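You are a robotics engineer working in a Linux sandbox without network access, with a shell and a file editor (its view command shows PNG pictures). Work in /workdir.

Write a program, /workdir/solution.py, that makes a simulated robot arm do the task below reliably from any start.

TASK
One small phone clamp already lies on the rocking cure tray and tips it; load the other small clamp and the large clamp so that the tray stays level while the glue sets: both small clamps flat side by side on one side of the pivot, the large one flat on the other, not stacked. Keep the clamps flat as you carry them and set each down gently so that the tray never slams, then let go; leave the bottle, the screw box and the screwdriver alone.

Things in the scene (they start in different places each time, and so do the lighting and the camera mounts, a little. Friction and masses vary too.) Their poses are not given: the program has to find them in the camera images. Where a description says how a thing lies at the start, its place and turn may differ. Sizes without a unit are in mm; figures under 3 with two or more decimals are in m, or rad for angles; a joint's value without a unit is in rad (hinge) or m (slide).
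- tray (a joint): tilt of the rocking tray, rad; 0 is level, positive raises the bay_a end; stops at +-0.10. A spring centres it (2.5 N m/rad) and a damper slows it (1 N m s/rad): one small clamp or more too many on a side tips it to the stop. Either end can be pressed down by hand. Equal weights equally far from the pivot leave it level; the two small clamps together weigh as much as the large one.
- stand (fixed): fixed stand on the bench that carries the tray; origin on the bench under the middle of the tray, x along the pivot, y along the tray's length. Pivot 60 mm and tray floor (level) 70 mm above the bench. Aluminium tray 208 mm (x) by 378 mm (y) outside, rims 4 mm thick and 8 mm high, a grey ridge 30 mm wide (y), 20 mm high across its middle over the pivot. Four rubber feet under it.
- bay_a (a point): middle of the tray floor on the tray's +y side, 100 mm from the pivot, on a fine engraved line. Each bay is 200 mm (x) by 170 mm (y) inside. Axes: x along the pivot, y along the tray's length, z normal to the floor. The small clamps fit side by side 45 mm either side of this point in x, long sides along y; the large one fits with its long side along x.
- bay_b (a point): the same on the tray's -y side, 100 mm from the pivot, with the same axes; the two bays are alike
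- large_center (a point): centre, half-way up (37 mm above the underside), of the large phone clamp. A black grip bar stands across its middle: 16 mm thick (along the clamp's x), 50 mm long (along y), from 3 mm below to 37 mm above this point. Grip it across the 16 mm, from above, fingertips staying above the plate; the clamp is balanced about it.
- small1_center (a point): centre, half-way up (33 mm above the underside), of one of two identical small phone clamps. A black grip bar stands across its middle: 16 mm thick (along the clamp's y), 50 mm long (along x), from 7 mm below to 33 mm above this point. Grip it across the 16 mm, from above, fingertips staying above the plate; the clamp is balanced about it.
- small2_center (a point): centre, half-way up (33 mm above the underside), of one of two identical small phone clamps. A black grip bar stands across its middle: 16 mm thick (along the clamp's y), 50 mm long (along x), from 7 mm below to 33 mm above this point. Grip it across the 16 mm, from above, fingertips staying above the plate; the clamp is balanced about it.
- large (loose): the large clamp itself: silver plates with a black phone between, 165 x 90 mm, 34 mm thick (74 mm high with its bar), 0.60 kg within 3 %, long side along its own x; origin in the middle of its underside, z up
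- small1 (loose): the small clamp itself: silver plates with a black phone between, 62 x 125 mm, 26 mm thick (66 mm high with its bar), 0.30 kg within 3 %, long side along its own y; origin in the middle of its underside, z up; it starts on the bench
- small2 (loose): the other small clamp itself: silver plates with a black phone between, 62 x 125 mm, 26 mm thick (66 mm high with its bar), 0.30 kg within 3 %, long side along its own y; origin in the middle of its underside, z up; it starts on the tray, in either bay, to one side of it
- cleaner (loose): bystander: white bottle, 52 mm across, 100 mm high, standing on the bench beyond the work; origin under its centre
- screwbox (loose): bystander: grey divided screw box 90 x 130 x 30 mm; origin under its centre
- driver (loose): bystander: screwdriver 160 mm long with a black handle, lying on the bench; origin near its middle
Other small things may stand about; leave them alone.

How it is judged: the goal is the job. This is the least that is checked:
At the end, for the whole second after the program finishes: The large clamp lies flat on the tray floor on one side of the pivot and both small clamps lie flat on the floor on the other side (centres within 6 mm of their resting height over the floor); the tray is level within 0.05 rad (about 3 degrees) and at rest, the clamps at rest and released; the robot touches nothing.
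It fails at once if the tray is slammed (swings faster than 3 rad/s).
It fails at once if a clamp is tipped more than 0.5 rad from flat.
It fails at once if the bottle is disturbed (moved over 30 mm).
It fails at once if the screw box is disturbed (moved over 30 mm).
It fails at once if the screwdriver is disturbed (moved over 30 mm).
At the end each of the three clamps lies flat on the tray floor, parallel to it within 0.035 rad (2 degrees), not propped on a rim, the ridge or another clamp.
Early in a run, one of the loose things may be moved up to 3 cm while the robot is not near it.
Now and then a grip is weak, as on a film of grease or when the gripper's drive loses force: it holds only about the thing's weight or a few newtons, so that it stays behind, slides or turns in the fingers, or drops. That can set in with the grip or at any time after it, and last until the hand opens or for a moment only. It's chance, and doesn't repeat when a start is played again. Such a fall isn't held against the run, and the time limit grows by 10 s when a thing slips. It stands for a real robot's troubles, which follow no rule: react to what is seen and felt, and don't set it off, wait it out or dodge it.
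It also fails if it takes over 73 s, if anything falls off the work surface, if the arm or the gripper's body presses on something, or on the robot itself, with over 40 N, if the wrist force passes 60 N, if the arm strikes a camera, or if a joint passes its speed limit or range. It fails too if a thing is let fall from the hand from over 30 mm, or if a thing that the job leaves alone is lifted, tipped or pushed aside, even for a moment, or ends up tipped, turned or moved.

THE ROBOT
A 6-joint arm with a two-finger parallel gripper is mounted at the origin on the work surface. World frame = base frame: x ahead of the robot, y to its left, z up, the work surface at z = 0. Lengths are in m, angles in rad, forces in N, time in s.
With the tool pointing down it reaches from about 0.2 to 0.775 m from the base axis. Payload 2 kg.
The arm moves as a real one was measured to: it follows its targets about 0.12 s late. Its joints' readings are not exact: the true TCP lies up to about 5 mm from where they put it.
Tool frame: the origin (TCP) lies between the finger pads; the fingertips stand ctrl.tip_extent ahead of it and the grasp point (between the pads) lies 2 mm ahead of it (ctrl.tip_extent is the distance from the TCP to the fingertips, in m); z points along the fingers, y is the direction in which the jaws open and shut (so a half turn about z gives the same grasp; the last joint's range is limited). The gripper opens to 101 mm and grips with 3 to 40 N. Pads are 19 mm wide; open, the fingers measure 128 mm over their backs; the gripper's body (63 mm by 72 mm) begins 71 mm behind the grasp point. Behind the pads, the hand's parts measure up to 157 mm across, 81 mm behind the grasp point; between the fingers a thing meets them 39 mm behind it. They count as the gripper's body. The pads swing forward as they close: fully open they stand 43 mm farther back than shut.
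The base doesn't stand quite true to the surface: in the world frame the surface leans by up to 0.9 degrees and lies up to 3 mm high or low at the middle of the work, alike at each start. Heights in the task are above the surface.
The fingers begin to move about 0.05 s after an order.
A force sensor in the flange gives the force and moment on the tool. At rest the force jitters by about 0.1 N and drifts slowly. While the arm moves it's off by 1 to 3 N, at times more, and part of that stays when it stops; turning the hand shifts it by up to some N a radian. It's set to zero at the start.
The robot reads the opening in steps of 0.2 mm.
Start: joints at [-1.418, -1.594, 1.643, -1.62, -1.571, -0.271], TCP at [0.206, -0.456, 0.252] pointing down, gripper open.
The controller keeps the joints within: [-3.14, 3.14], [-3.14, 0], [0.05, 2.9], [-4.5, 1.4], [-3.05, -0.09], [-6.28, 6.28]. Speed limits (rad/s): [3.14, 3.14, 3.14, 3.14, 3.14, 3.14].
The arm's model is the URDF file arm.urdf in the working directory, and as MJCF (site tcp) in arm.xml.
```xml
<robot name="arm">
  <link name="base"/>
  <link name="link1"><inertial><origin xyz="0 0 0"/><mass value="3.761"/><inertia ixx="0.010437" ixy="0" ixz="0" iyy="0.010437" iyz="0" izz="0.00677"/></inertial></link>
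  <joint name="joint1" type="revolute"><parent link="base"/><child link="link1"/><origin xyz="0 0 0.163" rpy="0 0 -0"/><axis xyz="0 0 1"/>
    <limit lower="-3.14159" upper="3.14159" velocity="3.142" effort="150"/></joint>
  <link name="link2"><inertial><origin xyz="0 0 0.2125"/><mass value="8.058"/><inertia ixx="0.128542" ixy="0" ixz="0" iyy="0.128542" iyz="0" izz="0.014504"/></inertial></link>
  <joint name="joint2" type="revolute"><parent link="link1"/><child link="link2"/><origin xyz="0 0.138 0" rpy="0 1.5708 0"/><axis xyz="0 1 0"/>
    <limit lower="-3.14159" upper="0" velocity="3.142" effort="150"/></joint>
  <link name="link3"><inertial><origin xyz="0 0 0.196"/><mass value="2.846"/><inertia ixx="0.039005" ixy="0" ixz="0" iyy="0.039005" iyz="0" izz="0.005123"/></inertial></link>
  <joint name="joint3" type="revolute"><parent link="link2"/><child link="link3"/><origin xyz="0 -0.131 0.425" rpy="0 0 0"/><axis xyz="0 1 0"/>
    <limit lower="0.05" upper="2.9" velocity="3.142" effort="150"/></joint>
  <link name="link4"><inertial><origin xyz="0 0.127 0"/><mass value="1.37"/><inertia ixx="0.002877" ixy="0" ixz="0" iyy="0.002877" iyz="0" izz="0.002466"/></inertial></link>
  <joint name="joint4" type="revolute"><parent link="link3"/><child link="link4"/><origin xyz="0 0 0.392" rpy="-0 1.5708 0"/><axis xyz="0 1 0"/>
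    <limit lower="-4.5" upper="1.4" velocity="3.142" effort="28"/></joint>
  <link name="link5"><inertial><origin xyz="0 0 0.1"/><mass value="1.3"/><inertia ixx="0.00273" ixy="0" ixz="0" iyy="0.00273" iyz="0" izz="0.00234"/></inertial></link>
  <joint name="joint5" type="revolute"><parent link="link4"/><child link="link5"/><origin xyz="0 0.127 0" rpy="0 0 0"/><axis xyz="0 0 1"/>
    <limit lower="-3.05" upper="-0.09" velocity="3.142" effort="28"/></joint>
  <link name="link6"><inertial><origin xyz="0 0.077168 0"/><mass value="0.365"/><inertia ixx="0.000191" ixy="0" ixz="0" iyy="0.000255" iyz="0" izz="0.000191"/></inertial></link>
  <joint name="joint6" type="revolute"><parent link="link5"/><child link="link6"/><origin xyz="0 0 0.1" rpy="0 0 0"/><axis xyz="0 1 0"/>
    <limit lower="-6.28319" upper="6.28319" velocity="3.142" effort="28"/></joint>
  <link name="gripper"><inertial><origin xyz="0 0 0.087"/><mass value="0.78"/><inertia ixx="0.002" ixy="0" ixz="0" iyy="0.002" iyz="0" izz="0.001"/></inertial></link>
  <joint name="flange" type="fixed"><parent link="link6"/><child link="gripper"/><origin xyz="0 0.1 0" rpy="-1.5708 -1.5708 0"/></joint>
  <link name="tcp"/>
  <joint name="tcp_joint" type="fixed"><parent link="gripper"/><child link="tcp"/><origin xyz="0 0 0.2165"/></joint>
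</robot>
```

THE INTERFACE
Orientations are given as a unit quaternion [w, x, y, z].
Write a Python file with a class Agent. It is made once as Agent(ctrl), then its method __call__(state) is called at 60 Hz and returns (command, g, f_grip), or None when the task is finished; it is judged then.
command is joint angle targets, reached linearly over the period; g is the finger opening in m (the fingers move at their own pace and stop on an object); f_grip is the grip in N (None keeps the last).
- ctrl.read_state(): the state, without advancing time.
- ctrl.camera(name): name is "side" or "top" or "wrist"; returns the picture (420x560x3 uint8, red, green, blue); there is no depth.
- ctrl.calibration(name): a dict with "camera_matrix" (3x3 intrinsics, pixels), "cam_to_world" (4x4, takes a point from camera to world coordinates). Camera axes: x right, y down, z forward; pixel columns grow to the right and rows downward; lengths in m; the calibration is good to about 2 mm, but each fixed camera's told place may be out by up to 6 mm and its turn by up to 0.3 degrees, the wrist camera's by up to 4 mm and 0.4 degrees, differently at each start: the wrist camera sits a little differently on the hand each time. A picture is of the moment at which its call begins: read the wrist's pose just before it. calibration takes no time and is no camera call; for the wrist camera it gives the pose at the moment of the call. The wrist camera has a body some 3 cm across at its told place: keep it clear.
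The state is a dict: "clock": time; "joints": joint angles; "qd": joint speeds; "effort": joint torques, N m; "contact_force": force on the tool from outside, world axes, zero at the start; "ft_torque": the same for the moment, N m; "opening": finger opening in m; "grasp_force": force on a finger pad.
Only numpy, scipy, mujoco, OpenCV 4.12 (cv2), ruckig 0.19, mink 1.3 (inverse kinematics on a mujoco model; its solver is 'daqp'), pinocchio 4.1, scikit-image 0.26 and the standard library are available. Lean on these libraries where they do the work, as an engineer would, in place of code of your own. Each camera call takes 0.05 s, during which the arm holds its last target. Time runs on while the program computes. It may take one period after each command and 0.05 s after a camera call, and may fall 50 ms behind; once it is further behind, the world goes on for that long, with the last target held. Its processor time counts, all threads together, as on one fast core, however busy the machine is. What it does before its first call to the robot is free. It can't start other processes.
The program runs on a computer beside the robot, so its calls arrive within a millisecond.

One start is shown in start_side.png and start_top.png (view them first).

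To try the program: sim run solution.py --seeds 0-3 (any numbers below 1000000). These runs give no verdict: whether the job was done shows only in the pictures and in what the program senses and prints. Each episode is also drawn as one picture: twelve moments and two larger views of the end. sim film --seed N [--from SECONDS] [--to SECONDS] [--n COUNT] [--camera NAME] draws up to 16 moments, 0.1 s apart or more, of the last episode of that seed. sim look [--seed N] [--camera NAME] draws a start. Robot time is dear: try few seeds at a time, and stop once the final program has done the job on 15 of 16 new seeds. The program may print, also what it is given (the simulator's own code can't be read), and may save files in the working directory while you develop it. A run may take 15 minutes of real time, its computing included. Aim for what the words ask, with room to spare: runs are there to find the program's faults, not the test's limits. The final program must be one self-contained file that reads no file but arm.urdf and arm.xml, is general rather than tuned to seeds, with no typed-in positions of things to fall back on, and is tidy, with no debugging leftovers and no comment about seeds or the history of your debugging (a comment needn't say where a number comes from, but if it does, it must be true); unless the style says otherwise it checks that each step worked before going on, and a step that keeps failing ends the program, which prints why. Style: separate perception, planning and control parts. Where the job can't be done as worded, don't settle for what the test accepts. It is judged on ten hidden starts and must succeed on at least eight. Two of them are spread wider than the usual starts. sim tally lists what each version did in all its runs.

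```bash
cd /workdir; ls -la; cat arm.xml; sim --help; nproc
```

View /workdir/start_side.png

View /workdir/start_top.png

```text
total 644
drwxr-xr-x  3 agent agent   4096 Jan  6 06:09 .
drwxr-xr-x 23 root  root    4096 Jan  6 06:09 ..
-rw-r--r--  1 agent agent   2854 Jan  1  1970 arm.urdf
-rw-r--r--  1 agent agent   1909 Jan  1  1970 arm.xml
drwxr-xr-x  2 agent agent   4096 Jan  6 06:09 pics
-rw-r--r--  1 agent agent 329143 Jan  1  1970 start_side.png
-rw-r--r--  1 agent agent 304520 Jan  1  1970 start_top.png
<mujoco model="arm">
  <compiler angle="radian" eulerseq="XYZ"/>
  <worldbody>
    <body name="link1" pos="0 0 0.163" euler="0 0 -0">
      <joint name="joint1" axis="0 0 1" range="-3.14159 3.14159" armature="2.91"/>
      <inertial pos="0 0 0" mass="3.761" fullinertia="0.010437 0.010437 0.00677 0 0 0"/>
      <body name="link2" pos="0 0.138 0" euler="0 1.5708 0">
        <joint name="joint2" axis="0 1 0" range="-3.14159 0" armature="2.91"/>
        <inertial pos="0 0 0.2125" mass="8.058" fullinertia="0.128542 0.128542 0.014504 0 0 0"/>
        <body name="link3" pos="0 -0.131 0.425" euler="0 0 0">
          <joint name="joint3" axis="0 1 0" range="0.05 2.9" armature="2.58"/>
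          <inertial pos="0 0 0.196" mass="2.846" fullinertia="0.039005 0.039005 0.005123 0 0 0"/>
          <body name="link4" pos="0 0 0.392" euler="-0 1.5708 0">
            <joint name="joint4" axis="0 1 0" range="-4.5 1.4" armature="0.302"/>
            <inertial pos="0 0.127 0" mass="1.37" fullinertia="0.002877 0.002877 0.002466 0 0 0"/>
            <body name="link5" pos="0 0.127 0" euler="0 0 0">
              <joint name="joint5" axis="0 0 1" range="-3.05 -0.09" armature="0.297"/>
              <inertial pos="0 0 0.1" mass="1.3" fullinertia="0.00273 0.00273 0.00234 0 0 0"/>
              <body name="link6" pos="0 0 0.1" euler="0 0 0">
                <joint name="joint6" axis="0 1 0" range="-6.28319 6.28319" armature="0.292"/>
                <inertial pos="0 0.077168 0" mass="0.365" fullinertia="0.000191 0.000255 0.000191 0 0 0"/>
                <body name="gripper" pos="0 0.1 0" euler="-1.5708 -1.5708 0">
                  <inertial pos="0 0 0.087" mass="0.78" diaginertia="0.002 0.002 0.001"/>
                  <site name="tcp" pos="0 0 0.2165"/>
                </body>
              </body>
            </body>
          </body>
        </body>
      </body>
    </body>
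  </worldbody>
</mujoco>usage: sim [-h] {run,look,film,tally} ...

positional arguments:
  {run,look,film,tally}

options:
  -h, --help            show this help message and exit
4
```

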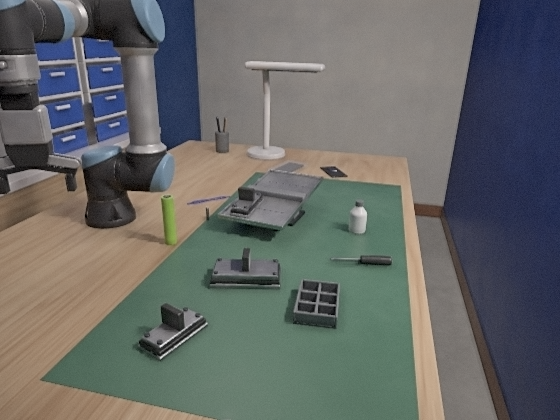

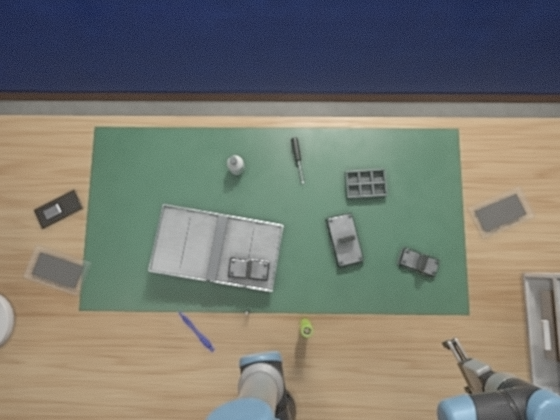

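```bash
cd /workdir; sim run --help; sim look --help; sim film --help; for s in 1 2 3 4 5 6 7 8; do sim look --seed $s --camera top; done; ls pics; sim tally
```

```text
usage: sim run [-h] [--seeds SEEDS] [--film] program

positional arguments:
  program

options:
  -h, --help     show this help message and exit
  --seeds SEEDS
  --film
usage: sim look [-h] [--seed SEED] [--camera CAMERA]

options:
  -h, --help       show this help message and exit
  --seed SEED
  --camera CAMERA
usage: sim film [-h] [--seed SEED] [--from START] [--to STOP] [--n N]
                [--camera CAMERA]

options:
  -h, --help       show this help message and exit
  --seed SEED
  --from START
  --to STOP
  --n N
  --camera CAMERA
picture: /workdir/pics/look_1.png
picture: /workdir/pics/look_2.png
picture: /workdir/pics/look_3.png
picture: /workdir/pics/look_4.png
picture: /workdir/pics/look_5.png
picture: /workdir/pics/look_6.png
picture: /workdir/pics/look_7.png
picture: /workdir/pics/look_8.png
look_1.png
look_2.png
look_3.png
look_4.png
look_5.png
look_6.png
look_7.png
look_8.png
no runs yet
```

```bash
cd /workdir; for s in 9 10 11 12; do sim look --seed $s --camera top; done; python3 -c "
import cv2,numpy as np
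im=[cv2.imread(f'pics/look_{i}.png') for i in range(1,13)]
print(im[0].shape)
cv2.imwrite('m.png',np.vstack([np.hstack(im[i:i+3]) for i in range(0,12,3)]))"
```

View /workdir/m.png

```text
picture: /workdir/pics/look_9.png
picture: /workdir/pics/look_10.png
picture: /workdir/pics/look_11.png
picture: /workdir/pics/look_12.png
(420, 560, 3)
```

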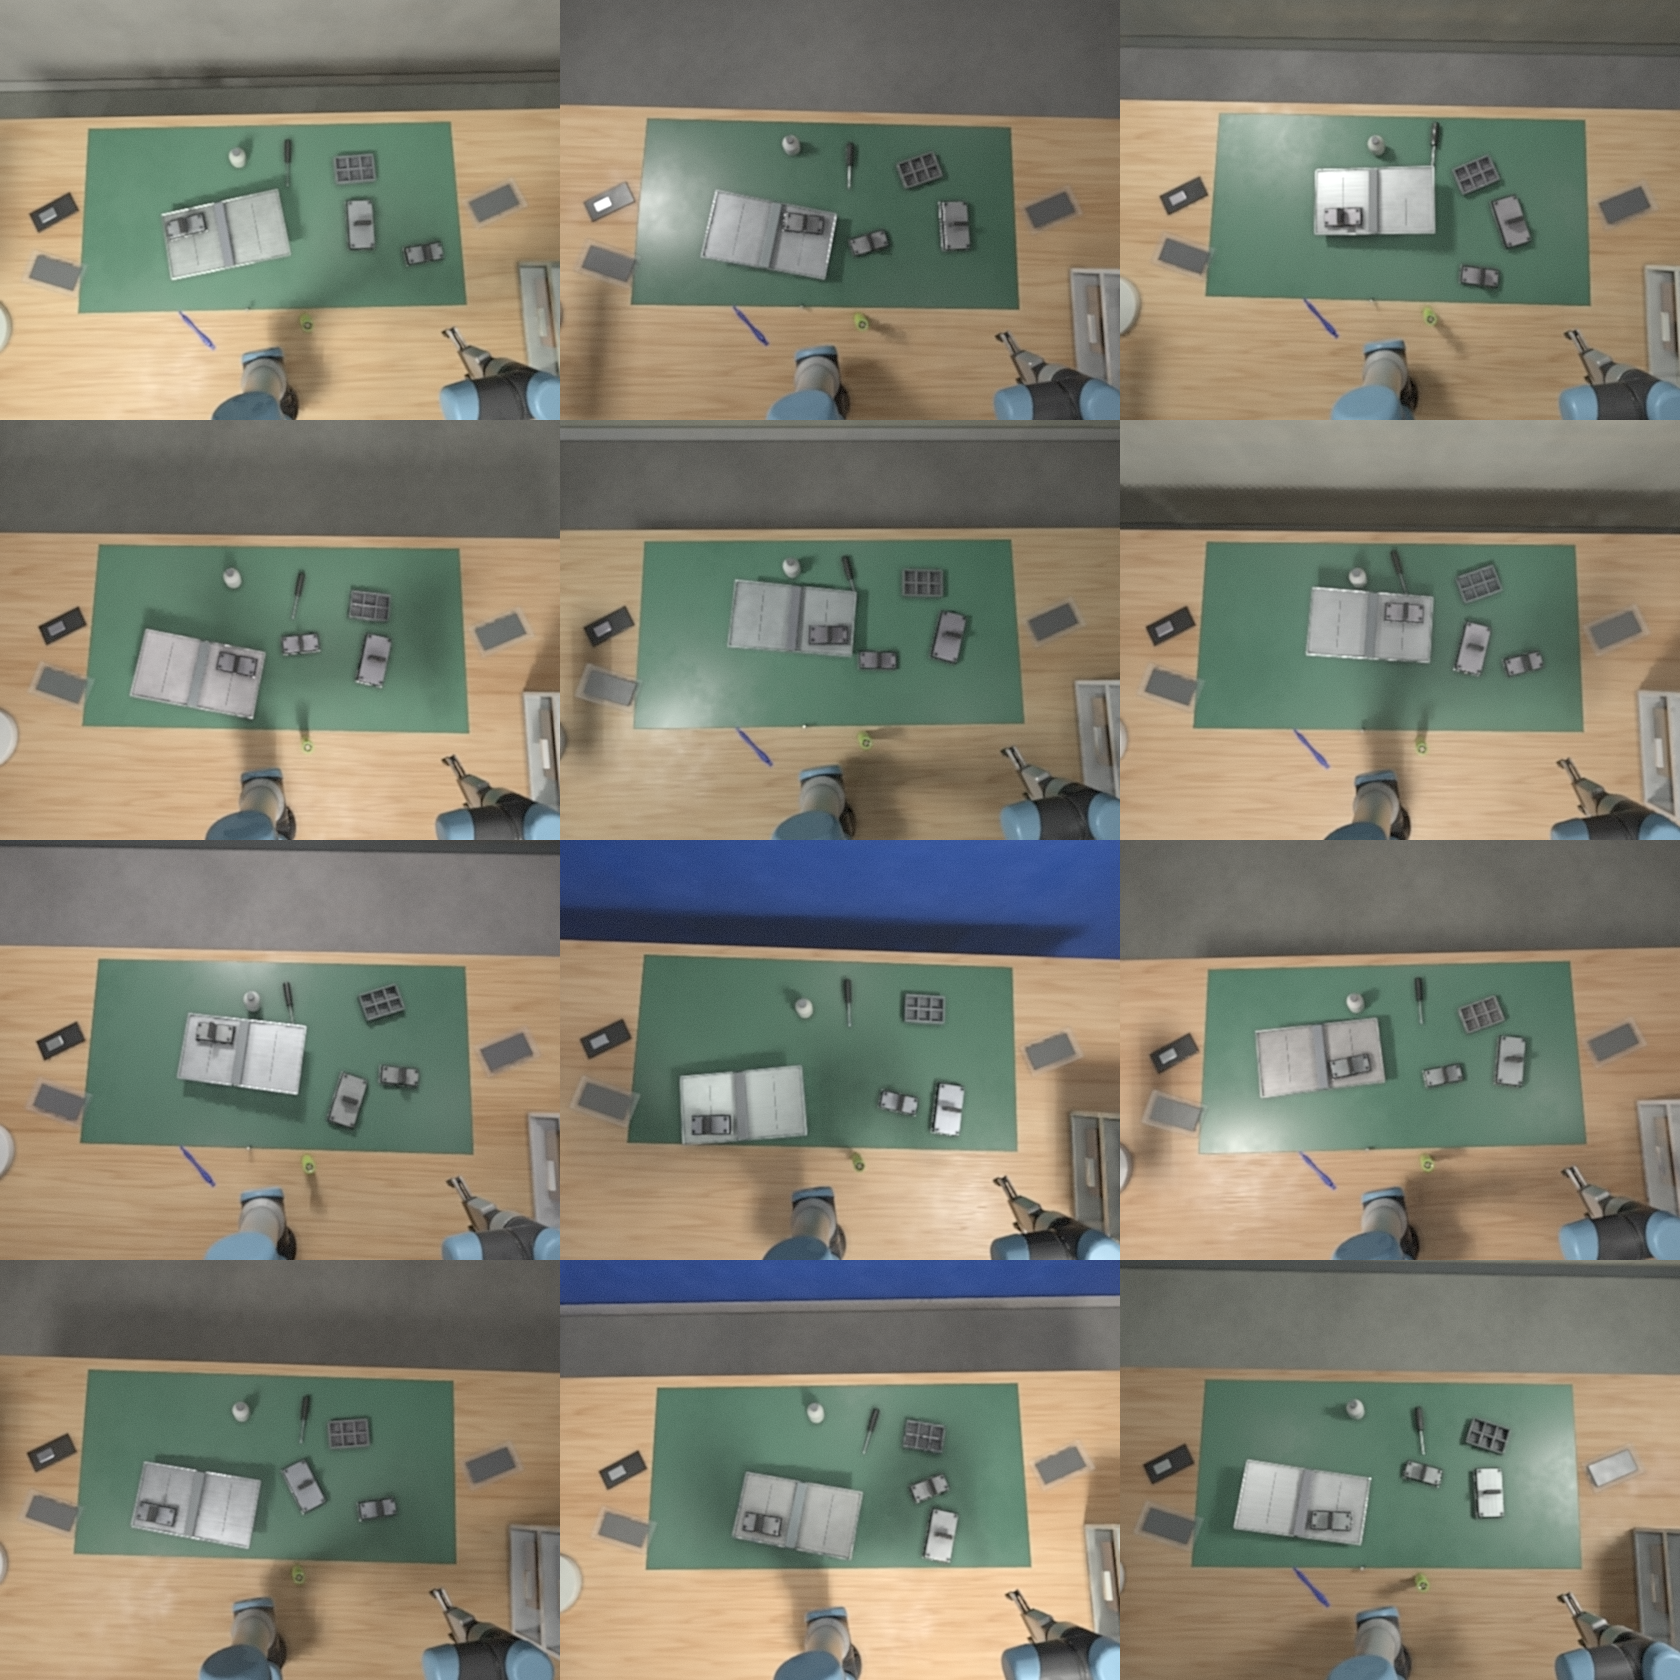

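```bash
cd /workdir; mkdir -p d; cat > probe.py <<'E'
import numpy as np, cv2, mujoco, pickle
np.set_printoptions(precision=4,suppress=True)
class Agent:
    def __init__(s,ctrl):
        s.c=ctrl
        m=mujoco.MjModel.from_xml_path('arm.xml');d=mujoco.MjData(m)
        st=ctrl.read_state();print(st, ctrl.tip_extent, [a for a in dir(ctrl) if a[0]!='_'])
        d.qpos[:]=st['joints'];mujoco.mj_kinematics(m,d)
        T=np.eye(4);T[:3,:3]=d.site_xmat[0].reshape(3,3);T[:3,3]=d.site_xpos[0];print(T)
        for n in ['top','side','wrist']:
            c=ctrl.calibration(n);print(n,c)
            cv2.imwrite(f'd/p_{n}.png',ctrl.camera(n)[:,:,::-1])
        print(np.linalg.inv(T)@c['cam_to_world'])
    def __call__(s,st): return None
E
sim run probe.py --seeds 0; ls d pics
```

```text
seed 0: ran (1.45 s)
  peaks (forces smoothed over 0.04 s; joint_speed as a share of its limit): {'wrist_N': 0.02, 'joint_speed': 0.0}
  printed:
    {'clock': 0.0, 'joints': array([-1.4183, -1.5939,  1.6434, -1.6203, -1.5708, -0.2713]), 'qd': array([ 0.0011,  0.    , -0.0013, -0.0004, -0.0008, -0.0003]), 'effort': array([  0.1251, -21.8533, -22.4859,  -2.3966,  -0.0079,   0.0055]), 'contact_force': array([0., 0., 0.]), 'ft_torque': array([-0.0001, -0.0009,  0.0006]), 'grasp_force': 0.0, 'opening': 0.100827} 0.017 ['IKError', 'calibration', 'camera', 'read_state', 'tip_extent']
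    [[ 0.4112 -0.9115 -0.      0.2056]
     [-0.9115 -0.4112  0.     -0.4558]
     [-0.      0.     -1.      0.252 ]
     [ 0.      0.      0.      1.    ]]
    top {'camera_matrix': array([[376.8483,   0.    , 282.0795],
           [  0.    , 376.8483, 211.7202],
           [  0.    ,   0.    ,   1.    ]]), 'cam_to_world': array([[-0.0073, -0.9912,  0.1322,  0.4417],
           [-0.9999,  0.0062, -0.0087, -0.0323],
           [ 0.0078, -0.1323, -0.9912,  1.2212],
           [ 0.    ,  0.    ,  0.    ,  1.    ]])}
    side {'camera_matrix': array([[415.8954,   0.    , 285.3743],
           [  0.    , 415.8954, 208.8246],
           [  0.    ,   0.    ,   1.    ]]), 'cam_to_world': array([[ 0.9754,  0.0887, -0.2019,  0.8247],
           [ 0.2204, -0.356 ,  0.9081, -1.075 ],
           [ 0.0087, -0.9302, -0.3668,  0.5095],
           [ 0.    ,  0.    ,  0.    ,  1.    ]])}
    wrist {'camera_matrix': array([[342.1941,   0.    , 280.4398],
           [  0.    , 342.1941, 207.8283],
           [  0.    ,   0.    ,   1.    ]]), 'cam_to_world': array([[-0.9107, -0.3856, -0.1479,  0.2312],
           [-0.413 ,  0.8499,  0.3271, -0.5323],
           [-0.0004,  0.359 , -0.9333,  0.4078],
           [ 0.    ,  0.    ,  0.    ,  1.    ]])}
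    [[ 0.002  -0.9333 -0.359   0.0803]
     [ 1.      0.002   0.0003  0.0081]
     [ 0.0004 -0.359   0.9333 -0.1558]
     [ 0.      0.      0.      1.    ]]
1 run
d:
p_side.png
p_top.png
p_wrist.png

pics:
look_1.png
look_10.png
look_11.png
look_12.png
look_2.png
look_3.png
look_4.png
look_5.png
look_6.png
look_7.png
look_8.png
look_9.png
```

View /workdir/d/p_wrist.png

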